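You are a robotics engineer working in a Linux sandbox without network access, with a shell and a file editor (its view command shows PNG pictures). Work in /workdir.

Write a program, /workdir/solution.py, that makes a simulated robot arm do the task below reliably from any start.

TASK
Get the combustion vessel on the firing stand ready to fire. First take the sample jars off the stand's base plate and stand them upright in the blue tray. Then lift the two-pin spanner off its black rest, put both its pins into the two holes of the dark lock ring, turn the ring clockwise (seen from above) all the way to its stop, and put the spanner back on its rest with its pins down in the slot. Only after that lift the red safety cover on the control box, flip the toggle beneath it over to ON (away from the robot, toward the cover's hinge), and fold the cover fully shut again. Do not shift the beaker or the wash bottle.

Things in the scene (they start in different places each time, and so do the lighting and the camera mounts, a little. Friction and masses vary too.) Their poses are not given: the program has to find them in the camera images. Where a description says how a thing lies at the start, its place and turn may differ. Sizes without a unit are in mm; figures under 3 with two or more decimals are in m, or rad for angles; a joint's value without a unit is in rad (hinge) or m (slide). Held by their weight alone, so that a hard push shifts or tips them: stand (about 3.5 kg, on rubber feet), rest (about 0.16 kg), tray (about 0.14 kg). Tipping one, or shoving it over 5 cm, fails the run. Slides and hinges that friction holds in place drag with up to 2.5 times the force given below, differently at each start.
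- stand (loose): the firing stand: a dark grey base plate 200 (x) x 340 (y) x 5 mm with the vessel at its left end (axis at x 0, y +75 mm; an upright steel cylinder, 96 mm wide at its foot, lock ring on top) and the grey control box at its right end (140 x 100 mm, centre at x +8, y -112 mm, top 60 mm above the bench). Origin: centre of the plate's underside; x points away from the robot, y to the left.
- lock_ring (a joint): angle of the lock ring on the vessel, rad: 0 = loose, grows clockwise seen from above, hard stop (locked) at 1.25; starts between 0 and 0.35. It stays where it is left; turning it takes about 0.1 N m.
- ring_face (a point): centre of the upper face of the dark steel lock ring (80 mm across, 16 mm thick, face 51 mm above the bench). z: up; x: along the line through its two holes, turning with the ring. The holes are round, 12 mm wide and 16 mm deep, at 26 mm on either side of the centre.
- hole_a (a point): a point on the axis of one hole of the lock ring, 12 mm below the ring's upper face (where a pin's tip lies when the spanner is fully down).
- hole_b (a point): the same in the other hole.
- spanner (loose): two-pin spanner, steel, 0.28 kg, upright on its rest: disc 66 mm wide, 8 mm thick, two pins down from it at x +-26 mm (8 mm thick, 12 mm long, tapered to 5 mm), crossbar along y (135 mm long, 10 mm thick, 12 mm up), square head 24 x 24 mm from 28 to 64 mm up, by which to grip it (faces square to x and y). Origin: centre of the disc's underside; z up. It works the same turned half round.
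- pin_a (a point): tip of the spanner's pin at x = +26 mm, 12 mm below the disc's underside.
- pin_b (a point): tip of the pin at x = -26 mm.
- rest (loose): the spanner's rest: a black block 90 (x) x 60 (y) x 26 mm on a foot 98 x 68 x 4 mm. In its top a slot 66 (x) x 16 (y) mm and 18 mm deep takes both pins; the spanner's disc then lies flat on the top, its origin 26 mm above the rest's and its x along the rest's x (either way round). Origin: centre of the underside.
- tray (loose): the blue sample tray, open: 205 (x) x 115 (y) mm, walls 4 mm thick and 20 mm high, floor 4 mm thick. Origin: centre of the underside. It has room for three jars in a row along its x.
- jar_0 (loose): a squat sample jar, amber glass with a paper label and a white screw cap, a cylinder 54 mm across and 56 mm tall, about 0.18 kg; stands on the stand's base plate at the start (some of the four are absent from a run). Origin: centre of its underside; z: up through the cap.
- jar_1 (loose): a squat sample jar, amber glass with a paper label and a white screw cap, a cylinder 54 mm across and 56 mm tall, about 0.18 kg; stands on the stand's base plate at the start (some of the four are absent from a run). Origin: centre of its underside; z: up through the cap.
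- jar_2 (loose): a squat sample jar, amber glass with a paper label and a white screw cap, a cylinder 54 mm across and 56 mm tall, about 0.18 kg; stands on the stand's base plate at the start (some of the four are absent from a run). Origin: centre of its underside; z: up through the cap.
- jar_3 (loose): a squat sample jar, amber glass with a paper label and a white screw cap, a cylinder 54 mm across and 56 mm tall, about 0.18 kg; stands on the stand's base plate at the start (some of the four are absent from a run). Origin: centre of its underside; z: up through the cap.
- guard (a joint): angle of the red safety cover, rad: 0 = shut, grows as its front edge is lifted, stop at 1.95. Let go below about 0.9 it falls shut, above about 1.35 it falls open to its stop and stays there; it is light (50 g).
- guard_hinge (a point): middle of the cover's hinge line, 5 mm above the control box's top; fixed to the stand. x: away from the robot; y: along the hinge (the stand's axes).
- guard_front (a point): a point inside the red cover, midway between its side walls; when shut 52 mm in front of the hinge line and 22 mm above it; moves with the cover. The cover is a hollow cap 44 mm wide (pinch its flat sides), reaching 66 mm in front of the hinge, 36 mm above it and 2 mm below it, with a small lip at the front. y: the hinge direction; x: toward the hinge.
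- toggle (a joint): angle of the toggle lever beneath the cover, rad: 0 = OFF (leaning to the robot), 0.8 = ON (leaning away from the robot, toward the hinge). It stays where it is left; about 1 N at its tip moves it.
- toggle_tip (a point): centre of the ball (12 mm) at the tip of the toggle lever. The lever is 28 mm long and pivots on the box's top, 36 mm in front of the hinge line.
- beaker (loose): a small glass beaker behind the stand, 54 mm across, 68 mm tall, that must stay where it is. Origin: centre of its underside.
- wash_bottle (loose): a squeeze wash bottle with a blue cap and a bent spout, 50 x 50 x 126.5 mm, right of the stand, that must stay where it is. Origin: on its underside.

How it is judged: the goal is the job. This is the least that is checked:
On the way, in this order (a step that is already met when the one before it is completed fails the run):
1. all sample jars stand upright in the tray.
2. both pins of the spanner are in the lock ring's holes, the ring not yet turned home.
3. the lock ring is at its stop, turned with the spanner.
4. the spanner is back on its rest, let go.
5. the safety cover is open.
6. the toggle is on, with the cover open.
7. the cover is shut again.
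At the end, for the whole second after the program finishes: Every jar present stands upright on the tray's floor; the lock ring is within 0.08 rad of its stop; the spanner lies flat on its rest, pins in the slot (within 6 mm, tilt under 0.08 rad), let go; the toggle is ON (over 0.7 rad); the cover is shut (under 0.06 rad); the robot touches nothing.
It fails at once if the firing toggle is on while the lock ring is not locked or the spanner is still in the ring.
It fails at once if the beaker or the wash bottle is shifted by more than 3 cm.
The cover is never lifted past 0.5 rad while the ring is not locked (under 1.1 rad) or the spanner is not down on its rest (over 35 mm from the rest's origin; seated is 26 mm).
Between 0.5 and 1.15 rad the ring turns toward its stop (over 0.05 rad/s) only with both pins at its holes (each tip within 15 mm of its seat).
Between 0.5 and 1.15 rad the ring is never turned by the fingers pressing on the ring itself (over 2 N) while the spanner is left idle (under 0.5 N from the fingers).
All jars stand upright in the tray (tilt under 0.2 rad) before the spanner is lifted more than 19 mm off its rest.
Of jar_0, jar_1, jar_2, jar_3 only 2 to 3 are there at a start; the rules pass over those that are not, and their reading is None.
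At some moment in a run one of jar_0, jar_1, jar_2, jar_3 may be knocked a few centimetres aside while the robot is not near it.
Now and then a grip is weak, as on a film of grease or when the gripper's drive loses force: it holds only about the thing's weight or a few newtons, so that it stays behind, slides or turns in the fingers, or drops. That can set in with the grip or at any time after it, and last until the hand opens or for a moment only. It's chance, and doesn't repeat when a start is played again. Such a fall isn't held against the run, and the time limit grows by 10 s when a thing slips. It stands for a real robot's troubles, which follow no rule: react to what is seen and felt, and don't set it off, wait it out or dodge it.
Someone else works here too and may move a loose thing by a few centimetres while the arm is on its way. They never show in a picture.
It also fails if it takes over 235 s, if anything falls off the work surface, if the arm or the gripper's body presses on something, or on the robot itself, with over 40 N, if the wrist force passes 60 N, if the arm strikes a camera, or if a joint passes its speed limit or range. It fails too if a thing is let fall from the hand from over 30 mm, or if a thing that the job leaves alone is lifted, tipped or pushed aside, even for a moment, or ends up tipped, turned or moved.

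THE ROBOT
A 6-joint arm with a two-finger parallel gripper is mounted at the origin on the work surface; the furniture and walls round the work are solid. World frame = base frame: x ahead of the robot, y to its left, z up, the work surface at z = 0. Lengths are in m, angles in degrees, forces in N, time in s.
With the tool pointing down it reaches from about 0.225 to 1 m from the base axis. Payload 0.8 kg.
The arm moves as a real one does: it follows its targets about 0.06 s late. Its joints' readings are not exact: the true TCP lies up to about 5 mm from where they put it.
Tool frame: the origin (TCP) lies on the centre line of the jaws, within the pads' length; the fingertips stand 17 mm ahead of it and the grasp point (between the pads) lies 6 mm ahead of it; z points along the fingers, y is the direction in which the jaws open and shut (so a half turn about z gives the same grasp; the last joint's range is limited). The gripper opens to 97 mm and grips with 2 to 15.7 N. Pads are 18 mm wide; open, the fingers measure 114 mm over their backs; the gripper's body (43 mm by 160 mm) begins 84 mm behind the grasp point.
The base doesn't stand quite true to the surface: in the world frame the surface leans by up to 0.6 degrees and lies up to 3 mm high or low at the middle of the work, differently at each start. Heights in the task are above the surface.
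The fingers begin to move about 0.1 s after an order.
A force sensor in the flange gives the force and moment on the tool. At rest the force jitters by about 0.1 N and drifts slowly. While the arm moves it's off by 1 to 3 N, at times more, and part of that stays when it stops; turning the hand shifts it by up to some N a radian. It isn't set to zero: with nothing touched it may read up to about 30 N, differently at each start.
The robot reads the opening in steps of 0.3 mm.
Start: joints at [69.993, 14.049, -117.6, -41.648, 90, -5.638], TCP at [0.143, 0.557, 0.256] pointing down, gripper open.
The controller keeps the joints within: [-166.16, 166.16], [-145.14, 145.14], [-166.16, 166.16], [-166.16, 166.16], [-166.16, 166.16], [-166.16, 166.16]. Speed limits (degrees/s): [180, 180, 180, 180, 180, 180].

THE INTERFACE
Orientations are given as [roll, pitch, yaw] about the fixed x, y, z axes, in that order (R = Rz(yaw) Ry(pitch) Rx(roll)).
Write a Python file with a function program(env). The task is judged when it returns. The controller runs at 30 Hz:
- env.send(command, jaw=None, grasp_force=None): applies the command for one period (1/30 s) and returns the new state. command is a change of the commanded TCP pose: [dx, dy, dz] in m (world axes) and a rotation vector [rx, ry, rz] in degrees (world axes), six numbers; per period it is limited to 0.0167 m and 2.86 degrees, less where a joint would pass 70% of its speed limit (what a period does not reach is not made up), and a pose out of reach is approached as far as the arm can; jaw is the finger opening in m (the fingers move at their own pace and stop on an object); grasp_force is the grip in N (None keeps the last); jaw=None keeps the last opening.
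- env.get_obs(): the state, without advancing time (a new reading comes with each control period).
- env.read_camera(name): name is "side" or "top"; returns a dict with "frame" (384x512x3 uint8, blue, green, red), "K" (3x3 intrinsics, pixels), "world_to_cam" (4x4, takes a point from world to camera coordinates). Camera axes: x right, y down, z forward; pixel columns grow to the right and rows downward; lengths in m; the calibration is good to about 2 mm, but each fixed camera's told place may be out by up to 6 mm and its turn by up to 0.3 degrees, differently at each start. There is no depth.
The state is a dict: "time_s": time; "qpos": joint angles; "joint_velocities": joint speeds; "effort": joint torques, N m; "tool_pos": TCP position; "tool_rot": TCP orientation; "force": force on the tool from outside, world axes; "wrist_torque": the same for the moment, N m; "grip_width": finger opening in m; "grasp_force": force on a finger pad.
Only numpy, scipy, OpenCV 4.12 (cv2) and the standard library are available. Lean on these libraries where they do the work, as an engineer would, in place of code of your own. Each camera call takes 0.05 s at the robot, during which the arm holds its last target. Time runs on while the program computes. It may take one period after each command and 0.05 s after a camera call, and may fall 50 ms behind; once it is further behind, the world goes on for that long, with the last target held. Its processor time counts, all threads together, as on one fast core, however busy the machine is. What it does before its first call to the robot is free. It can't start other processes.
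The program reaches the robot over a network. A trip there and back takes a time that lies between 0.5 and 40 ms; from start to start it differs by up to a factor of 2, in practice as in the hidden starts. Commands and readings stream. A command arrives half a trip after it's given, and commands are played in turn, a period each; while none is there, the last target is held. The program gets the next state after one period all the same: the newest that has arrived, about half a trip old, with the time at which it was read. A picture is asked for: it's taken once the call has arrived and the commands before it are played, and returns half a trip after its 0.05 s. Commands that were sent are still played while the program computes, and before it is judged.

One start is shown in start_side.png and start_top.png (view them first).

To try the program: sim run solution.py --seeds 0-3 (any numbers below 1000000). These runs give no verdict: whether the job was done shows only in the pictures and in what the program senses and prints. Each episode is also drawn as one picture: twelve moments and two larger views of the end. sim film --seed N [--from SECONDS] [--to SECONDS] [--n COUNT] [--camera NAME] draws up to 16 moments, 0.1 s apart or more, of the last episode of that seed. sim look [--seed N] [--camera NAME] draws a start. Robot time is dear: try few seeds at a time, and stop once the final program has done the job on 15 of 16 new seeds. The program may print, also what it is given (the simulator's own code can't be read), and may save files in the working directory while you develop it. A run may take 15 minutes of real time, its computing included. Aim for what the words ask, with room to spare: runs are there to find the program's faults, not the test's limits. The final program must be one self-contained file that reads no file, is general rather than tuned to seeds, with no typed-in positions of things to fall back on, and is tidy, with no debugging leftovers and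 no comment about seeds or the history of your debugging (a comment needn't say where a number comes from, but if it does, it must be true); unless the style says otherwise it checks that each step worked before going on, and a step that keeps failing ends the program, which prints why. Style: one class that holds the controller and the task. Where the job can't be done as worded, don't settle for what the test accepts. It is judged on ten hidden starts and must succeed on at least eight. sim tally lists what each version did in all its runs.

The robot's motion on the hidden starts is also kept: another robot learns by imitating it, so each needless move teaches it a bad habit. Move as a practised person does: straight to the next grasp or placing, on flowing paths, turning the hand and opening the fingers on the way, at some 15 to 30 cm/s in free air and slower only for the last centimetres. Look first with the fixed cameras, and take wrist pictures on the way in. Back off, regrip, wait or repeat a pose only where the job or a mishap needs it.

View /workdir/start_side.png

View /workdir/start_top.png

```bash
cd /workdir; ls -la; sim --help; sim run --help; sim look --help; sim film --help; nproc; python3 -c "import cv2,scipy,numpy;print(cv2.__version__,scipy.__version__,numpy.__version__)"; python3 -c "import matplotlib"
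```

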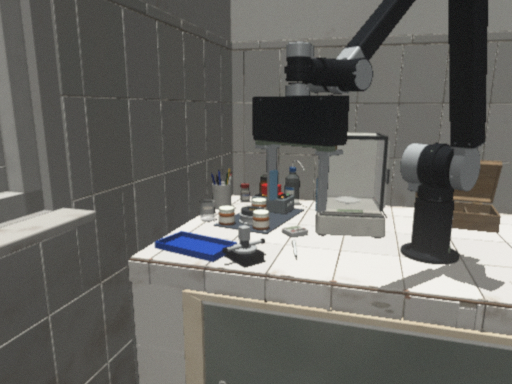

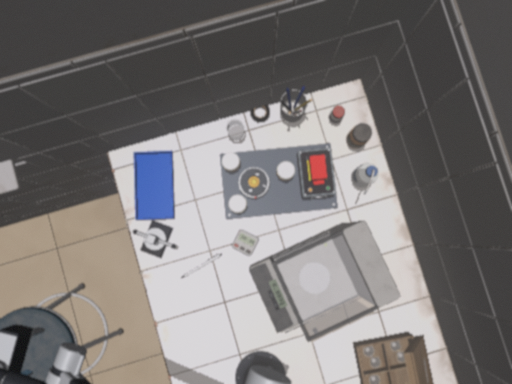

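```text
total 564
drwxr-xr-x  3 agent agent   4096 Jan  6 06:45 .
drwxr-xr-x 23 root  root    4096 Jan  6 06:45 ..
drwxr-xr-x  2 agent agent   4096 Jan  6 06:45 pics
-rw-r--r--  1 agent agent 298879 Jan  1  1970 start_side.png
-rw-r--r--  1 agent agent 263153 Jan  1  1970 start_top.png
usage: sim [-h] {run,look,film,tally} ...

positional arguments:
  {run,look,film,tally}

options:
  -h, --help            show this help message and exit
usage: sim run [-h] [--seeds SEEDS] [--film] program

positional arguments:
  program

options:
  -h, --help     show this help message and exit
  --seeds SEEDS
  --film
usage: sim look [-h] [--seed SEED] [--camera CAMERA]

options:
  -h, --help       show this help message and exit
  --seed SEED
  --camera CAMERA
usage: sim film [-h] [--seed SEED] [--from START] [--to STOP] [--n N]
                [--camera CAMERA]

options:
  -h, --help       show this help message and exit
  --seed SEED
  --from START
  --to STOP
  --n N
  --camera CAMERA
4
4.12.0 1.16.1 2.3.5
Traceback (most recent call last):
  File "<string>", line 1, in <module>
    import matplotlib
ModuleNotFoundError: No module named 'matplotlib'
```

```bash
cd /workdir; mkdir -p data; cat > grab.py <<'E'
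import numpy as np, pickle, time, glob
def program(env):
    o=env.get_obs()
    d={'obs':o}
    for n in ('top','side'):
        d[n]=[env.read_camera(n) for _ in range(2)]
    np.set_printoptions(precision=4,suppress=True)
    print(o)
    for n in ('top','side'):
        print(n,d[n][0]['K'],d[n][0]['world_to_cam'],np.linalg.inv(d[n][0]['world_to_cam'])[:3,3], d[n][0].keys())
    pickle.dump(d,open('data/g_%d.pkl'%(time.time()*1000),'wb'))
E
time sim run grab.py --seeds 0-1; ls data pics; sim look --seed 2; sim look --seed 3 --camera top; ls pics; sim tally
```

```bash
cd /workdir; python3 -c "
import cv2
a=cv2.imread('start_top.png');print(a.shape)
cv2.imwrite('t.png',cv2.resize(a[80:300,110:400],None,fx=5,fy=5,interpolation=cv2.INTER_CUBIC))
a=cv2.imread('start_side.png')
cv2.imwrite('s.png',cv2.resize(a[150:280,140:340],None,fx=7,fy=7,interpolation=cv2.INTER_CUBIC))"
```

View /workdir/t.png

View /workdir/s.png

```text
seed 0: ran (1.52 s)
  peaks (forces smoothed over 0.04 s; joint_speed as a share of its limit): {'wrist_N': 0.02, 'joint_speed': 0.0}
  printed:
    {'time_s': 0.0, 'qpos': array([  69.9918,   14.0829, -117.638 ,  -41.6053,   90.0005,   -5.6399]), 'joint_velocities': array([ 0.058 , -0.0409, -0.1127, -0.0784, -0.1168, -0.0239]), 'effort': array([  0.0065, -13.6865,   9.9829,  -1.517 ,  -0.0088,   0.0111]), 'tool_pos': array([0.1426, 0.5566, 0.2548]), 'tool_rot': array([-179.9882,    0.1149,   75.6317]), 'force': array([  8.6577,  16.7042, -27.9836]), 'wrist_torque': array([ 0.4365, -0.5257, -0.178 ]), 'grasp_force': 0.0, 'grip_width': 0.09653400000000001}
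    top [[491.7825   0.     264.6084]
     [  0.     491.7825 196.0474]
     [  0.       0.       1.    ]] [[ 0.0027 -1.     -0.004   0.0059]
     [-0.9973 -0.0024 -0.0738  0.5556]
     [ 0.0738  0.0042 -0.9973  1.4439]
     [ 0.      0.      0.      1.    ]] [0.4475 0.0011 1.481 ] dict_keys(['frame', 'K', 'world_to_cam'])
    side [[392.4664   0.     260.8281]
     [  0.     392.4664 196.9998]
     [  0.       0.       1.    ]] [[-0.8652 -0.5012 -0.0178  0.4509]
     [-0.1041  0.2142 -0.9712  0.1377]
     [ 0.4906 -0.8384 -0.2376  1.0766]
     [ 0.      0.      0.      1.    ]] [-0.1237  1.0991  0.3975] dict_keys(['frame', 'K', 'world_to_cam'])
seed 1: ran (1.52 s)
  peaks (forces smoothed over 0.04 s; joint_speed as a share of its limit): {'wrist_N': 0.01, 'joint_speed': 0.0}
  printed:
    {'time_s': 0.0, 'qpos': array([  69.9931,   14.0834, -117.6396,  -41.6064,   90.001 ,   -5.6375]), 'joint_velocities': array([-0.0067,  0.0262, -0.1248, -0.0005,  0.1405,  0.1239]), 'effort': array([ -0.0918, -18.3876,  10.0694,  -1.5168,   0.0187,   0.026 ]), 'tool_pos': array([0.1425, 0.5566, 0.2547]), 'tool_rot': array([-179.9875,    0.116 ,   75.6306]), 'force': array([  2.5053, -15.8789,  -7.2147]), 'wrist_torque': array([-0.1769,  0.0558, -0.1731]), 'grasp_force': 0.0, 'grip_width': 0.09653400000000001}
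    top [[491.7825   0.     264.6084]
     [  0.     491.7825 196.0474]
     [  0.       0.       1.    ]] [[-0.0193 -0.9998  0.0057 -0.0001]
     [-0.9989  0.019  -0.0427  0.5218]
     [ 0.0426 -0.0065 -0.9991  1.4534]
     [ 0.      0.      0.      1.    ]] [ 0.4593 -0.0005  1.4743] dict_keys(['frame', 'K', 'world_to_cam'])
    side [[392.4664   0.     260.8281]
     [  0.     392.4664 196.9998]
     [  0.       0.       1.    ]] [[-0.874  -0.486  -0.      0.448 ]
     [-0.1256  0.2258 -0.966   0.1394]
     [ 0.4695 -0.8443 -0.2584  1.09  ]
     [ 0.      0.      0.      1.    ]] [-0.1027  1.1065  0.4163] dict_keys(['frame', 'K', 'world_to_cam'])
2 run
data:
g_1799217999341.pkl
g_1799217999649.pkl

pics:
picture: /workdir/pics/look_1.png
picture: /workdir/pics/look_2.png
look_1.png
look_2.png
version 1, grab.py: 2 runs, on seeds 0-1; peak wrist force 0 N, highest fall 0 mm, largest shift of a thing to be left alone 0 mm
The program as it stands hasn't run.

real	0m21.181s
user	0m0.041s
sys	0m0.004s
```

```text
(384, 512, 3)
```

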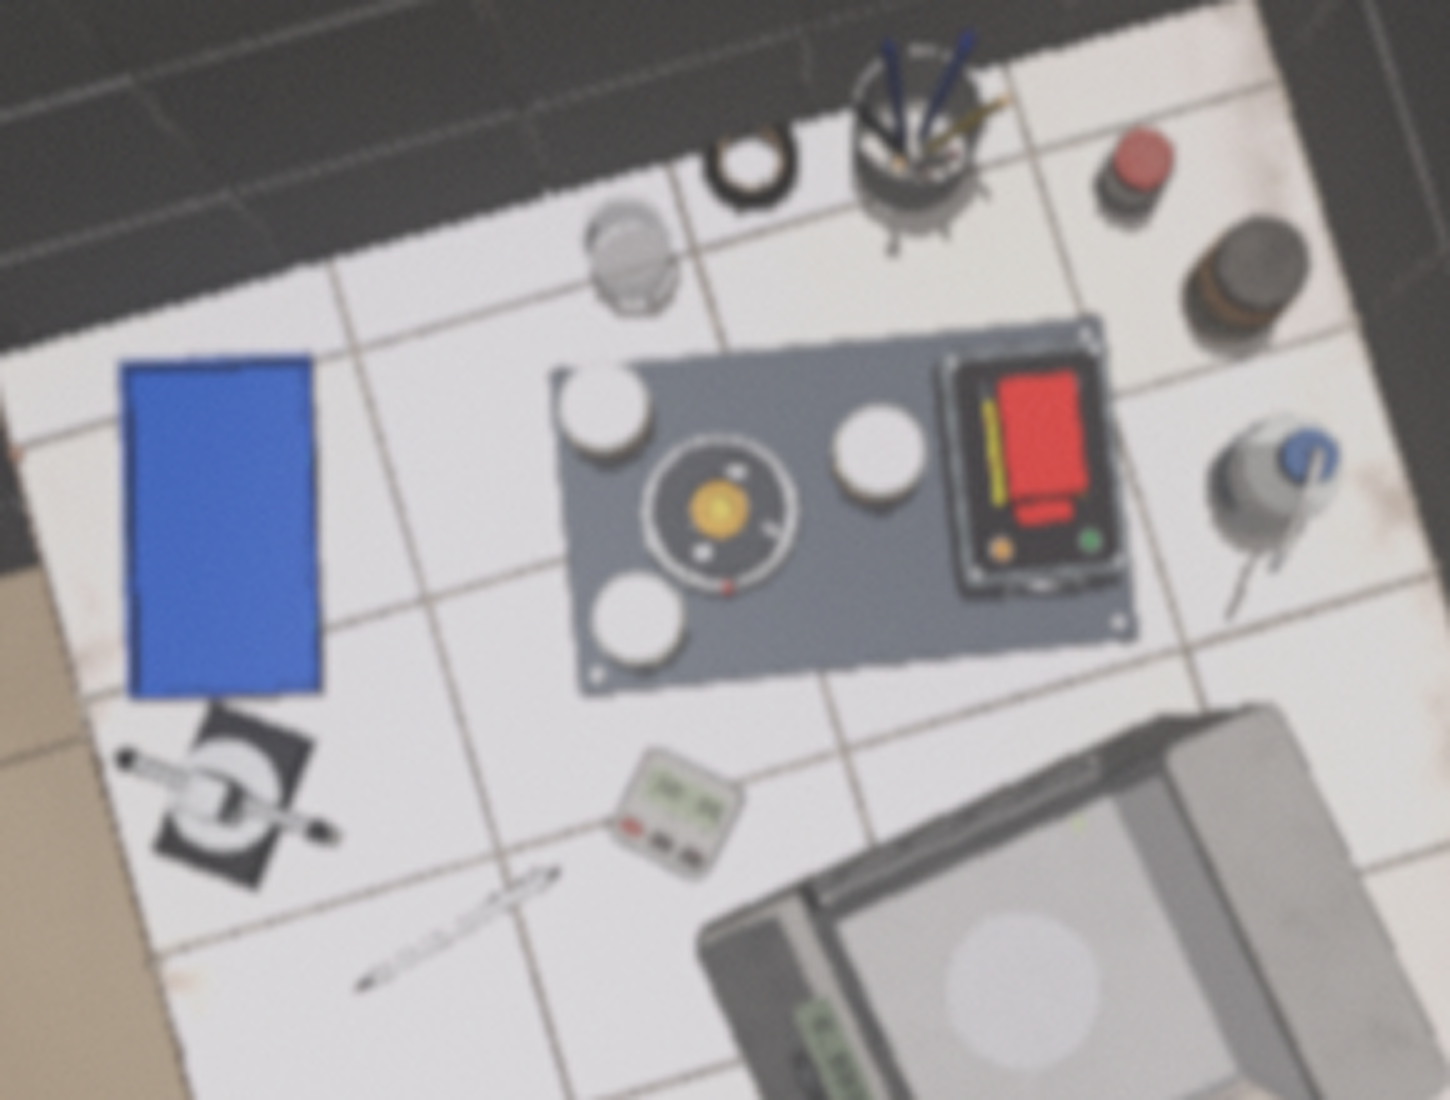

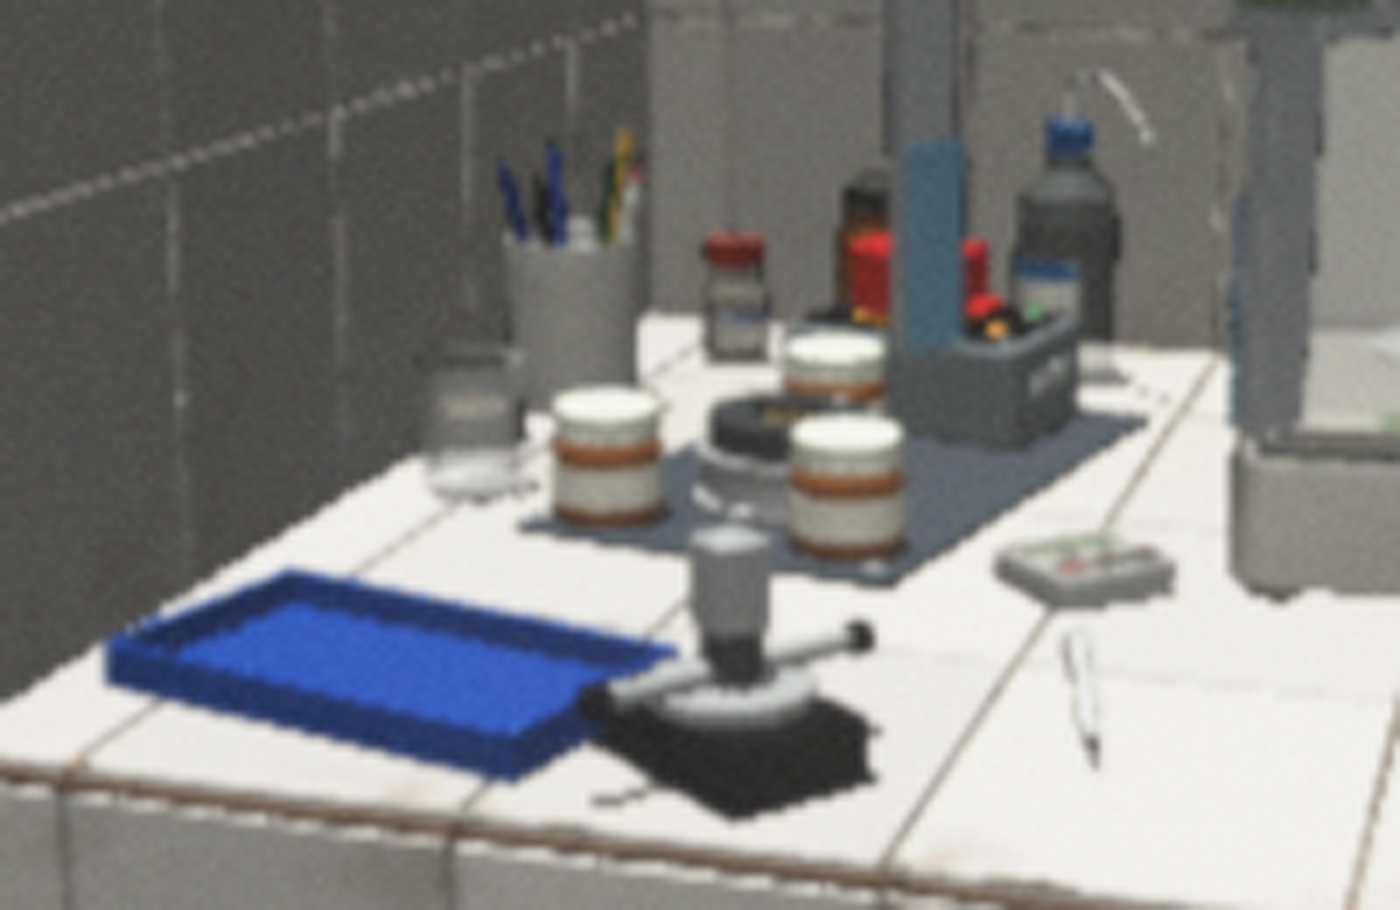

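```bash
cd /workdir; sed -i 's/    np.set_printoptions.*//; /print(/d; /^    for n in (.top.,.side.):$/{x;s/^/x/;/xx/{x;d};x}' grab.py; cat grab.py; time sim run grab.py --seeds 2-15 | tail -3; python3 -c "
import cv2,glob,pickle,numpy as np
fs=sorted(glob.glob('data/g_*'))
T=[];S=[]
for f in fs:
    d=pickle.load(open(f,'rb'));T.append(cv2.resize(d['top'][0]['frame'][60:320,80:420],None,fx=1.4,fy=1.4));S.append(cv2.resize(d['side'][0]['frame'][140:290,130:370],None,fx=2,fy=2))
for n,L in (('t',T),('s',S)):
    cv2.imwrite(n+'.png',np.vstack([np.hstack(L[i:i+4]) for i in range(0,16,4)]))
"
```

View /workdir/t.png

View /workdir/s.png

```text
import numpy as np, pickle, time, glob
def program(env):
    o=env.get_obs()
    d={'obs':o}
    for n in ('top','side'):
        d[n]=[env.read_camera(n) for _ in range(2)]

    pickle.dump(d,open('data/g_%d.pkl'%(time.time()*1000),'wb'))
seed 15: ran (1.53 s)
  peaks (forces smoothed over 0.04 s; joint_speed as a share of its limit): {'wrist_N': 0.02, 'joint_speed': 0.0}
14 run

real	0m49.865s
user	0m0.048s
sys	0m0.048s
```

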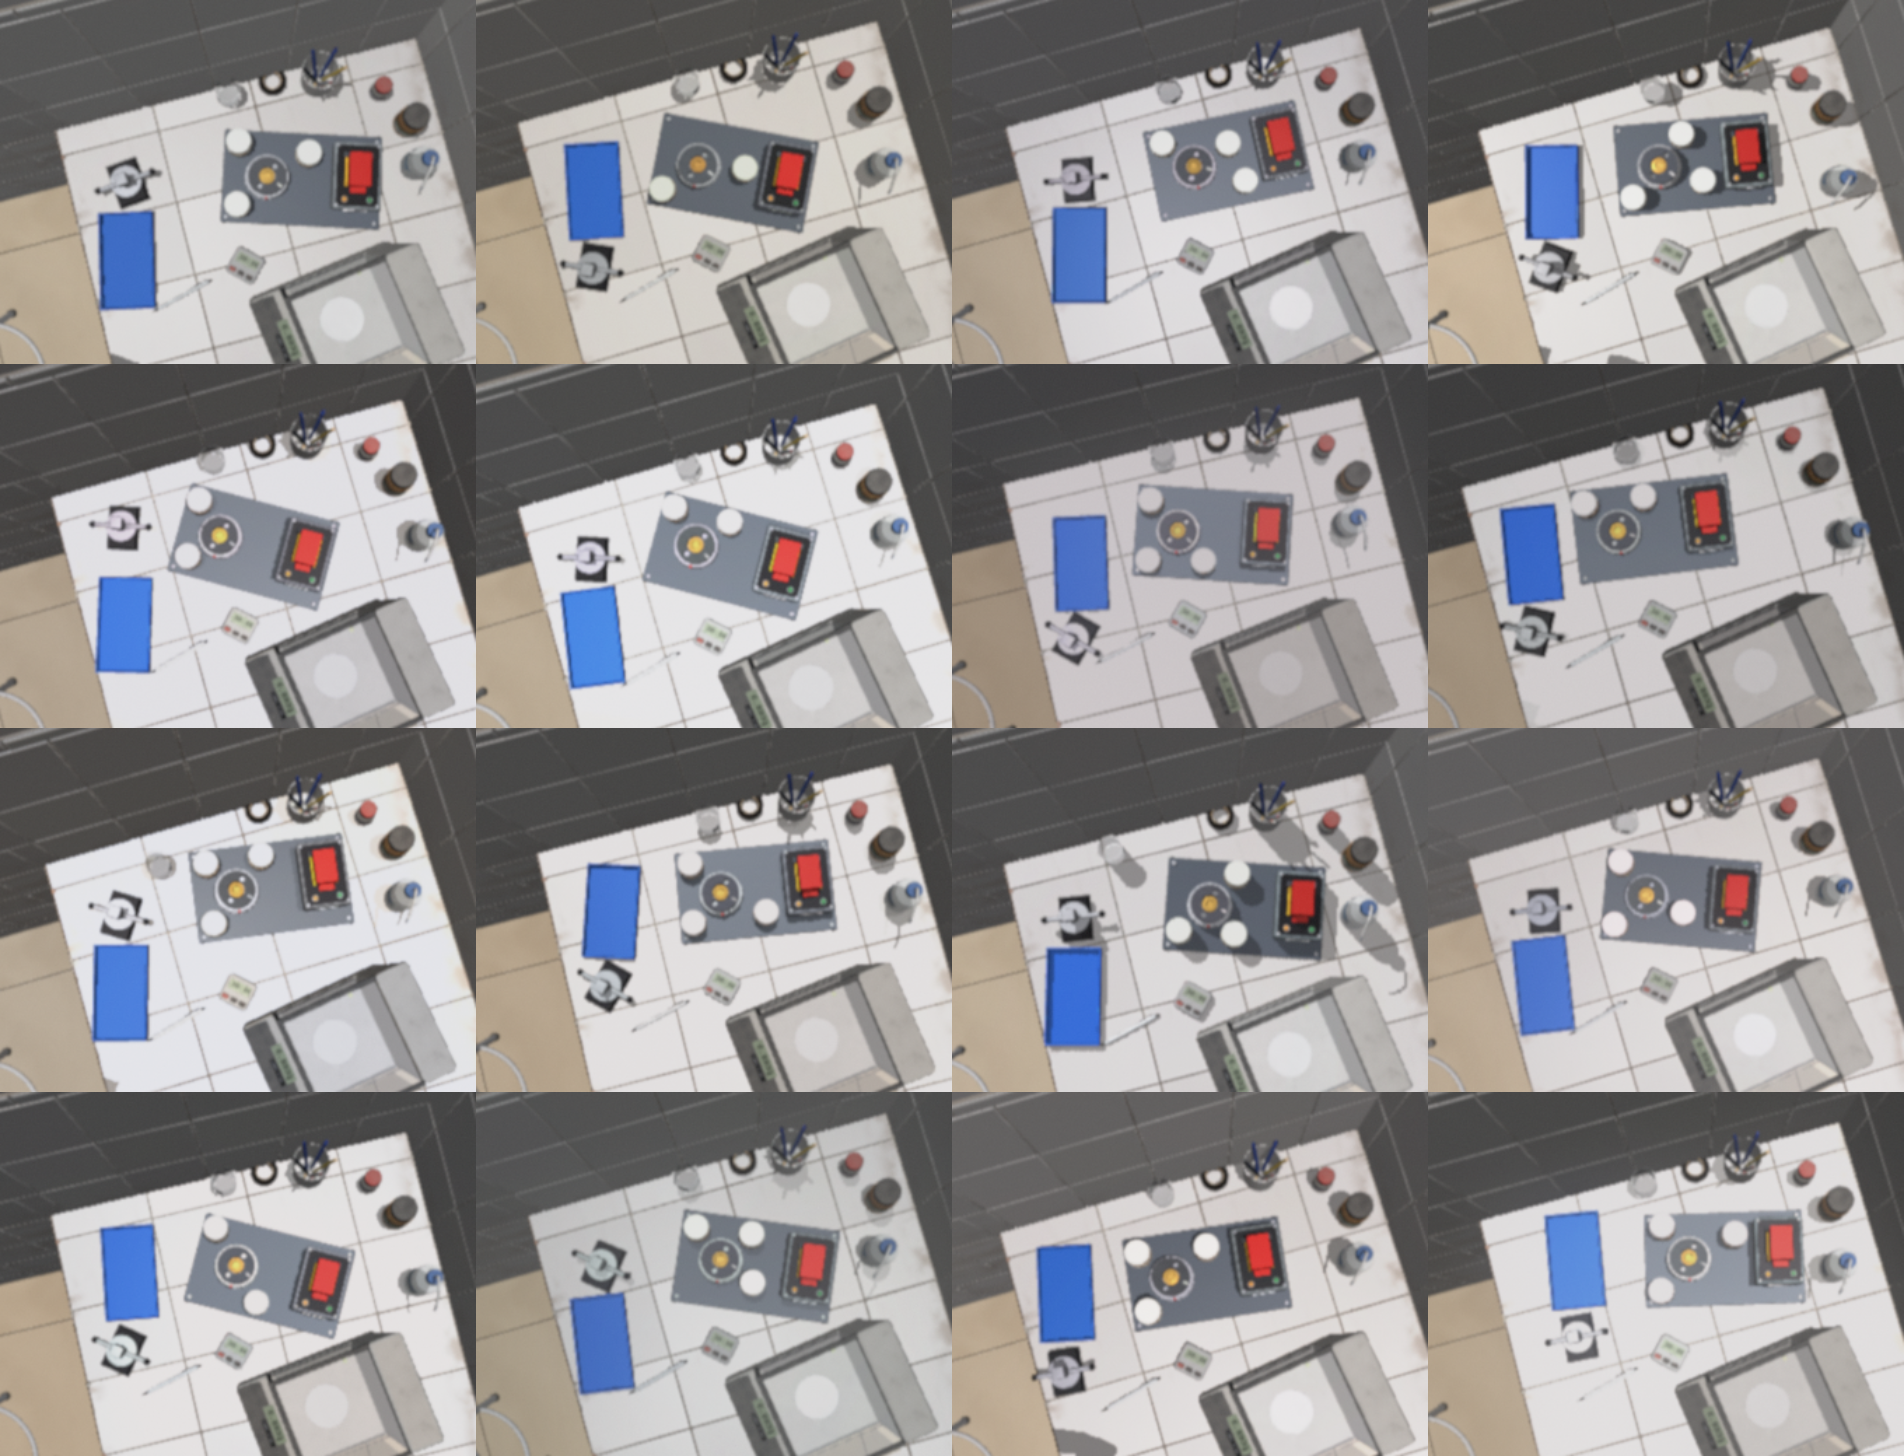

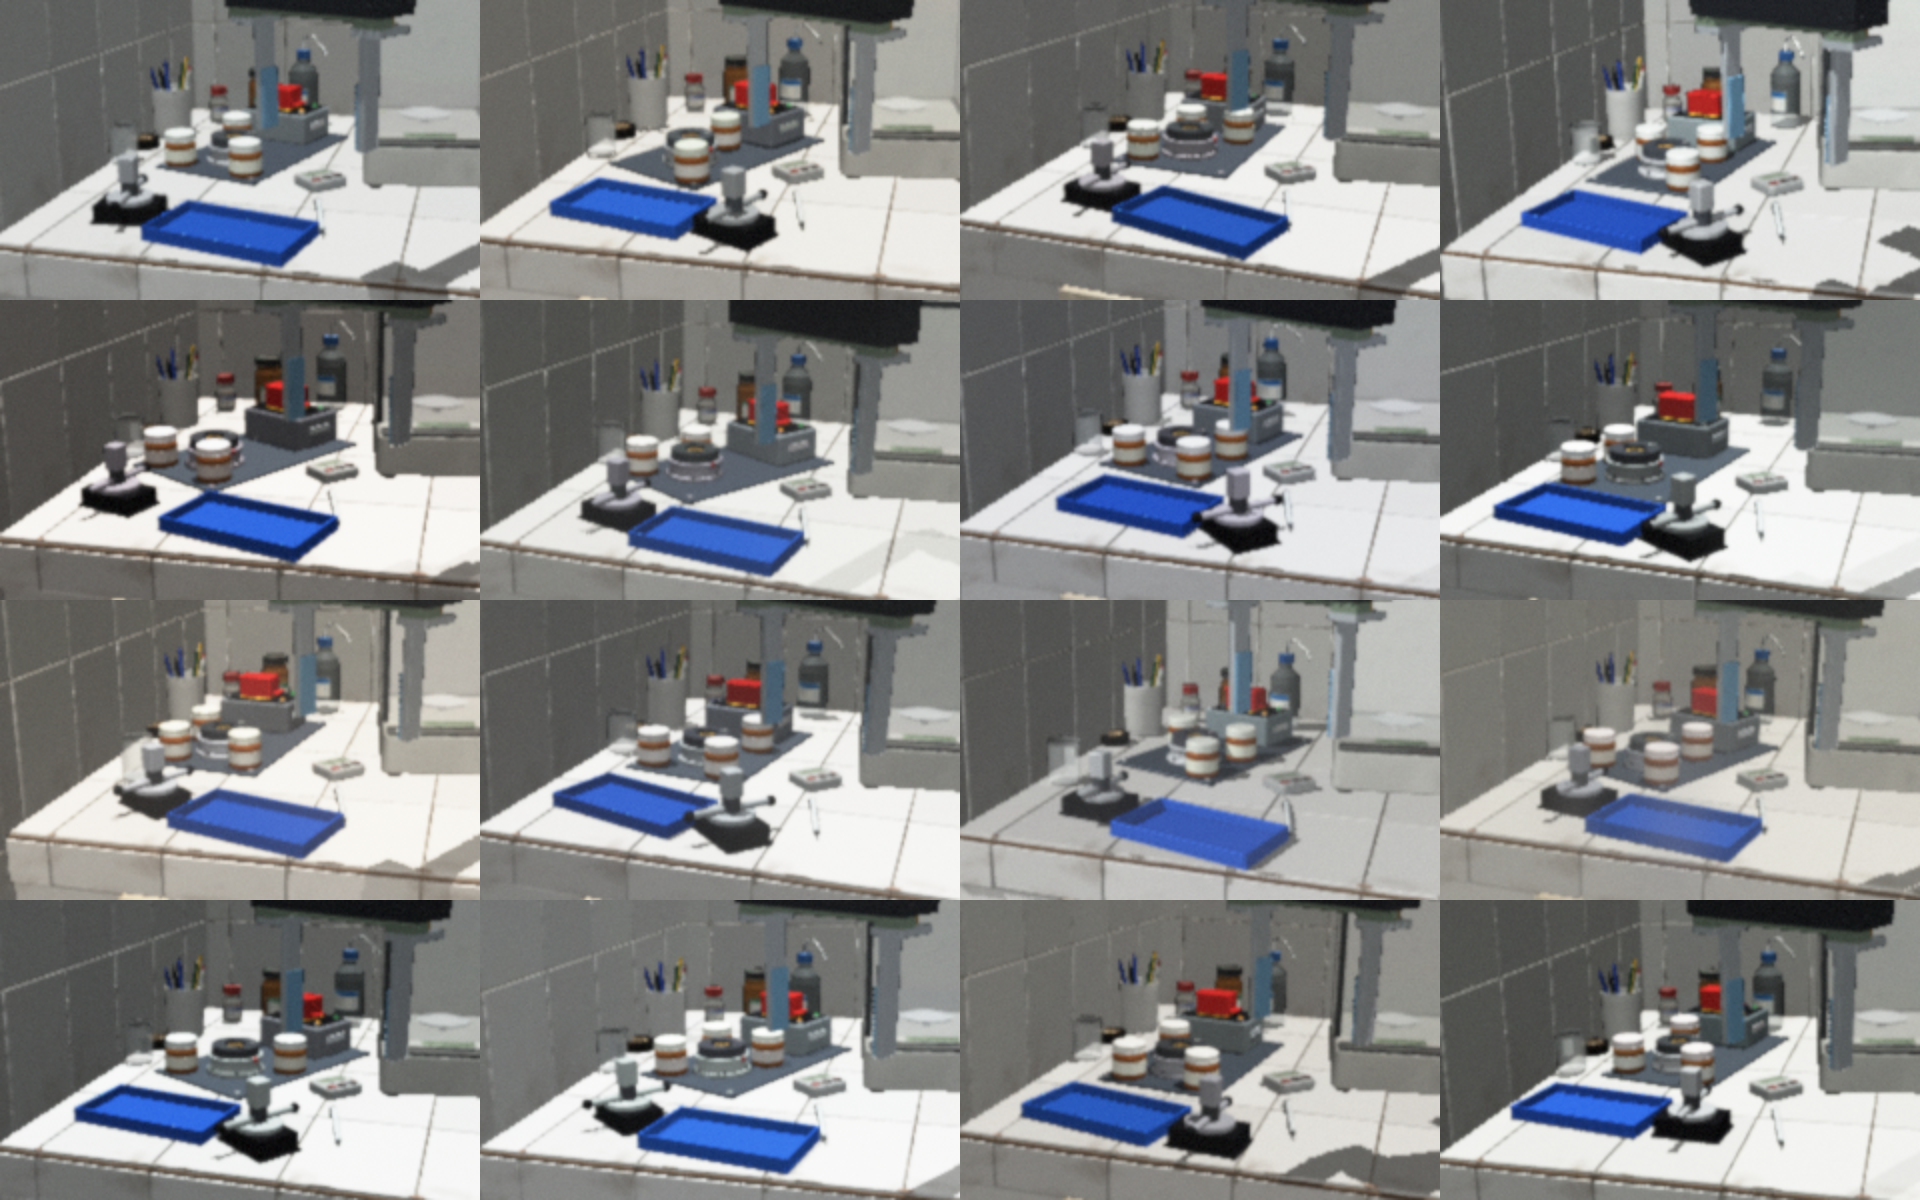

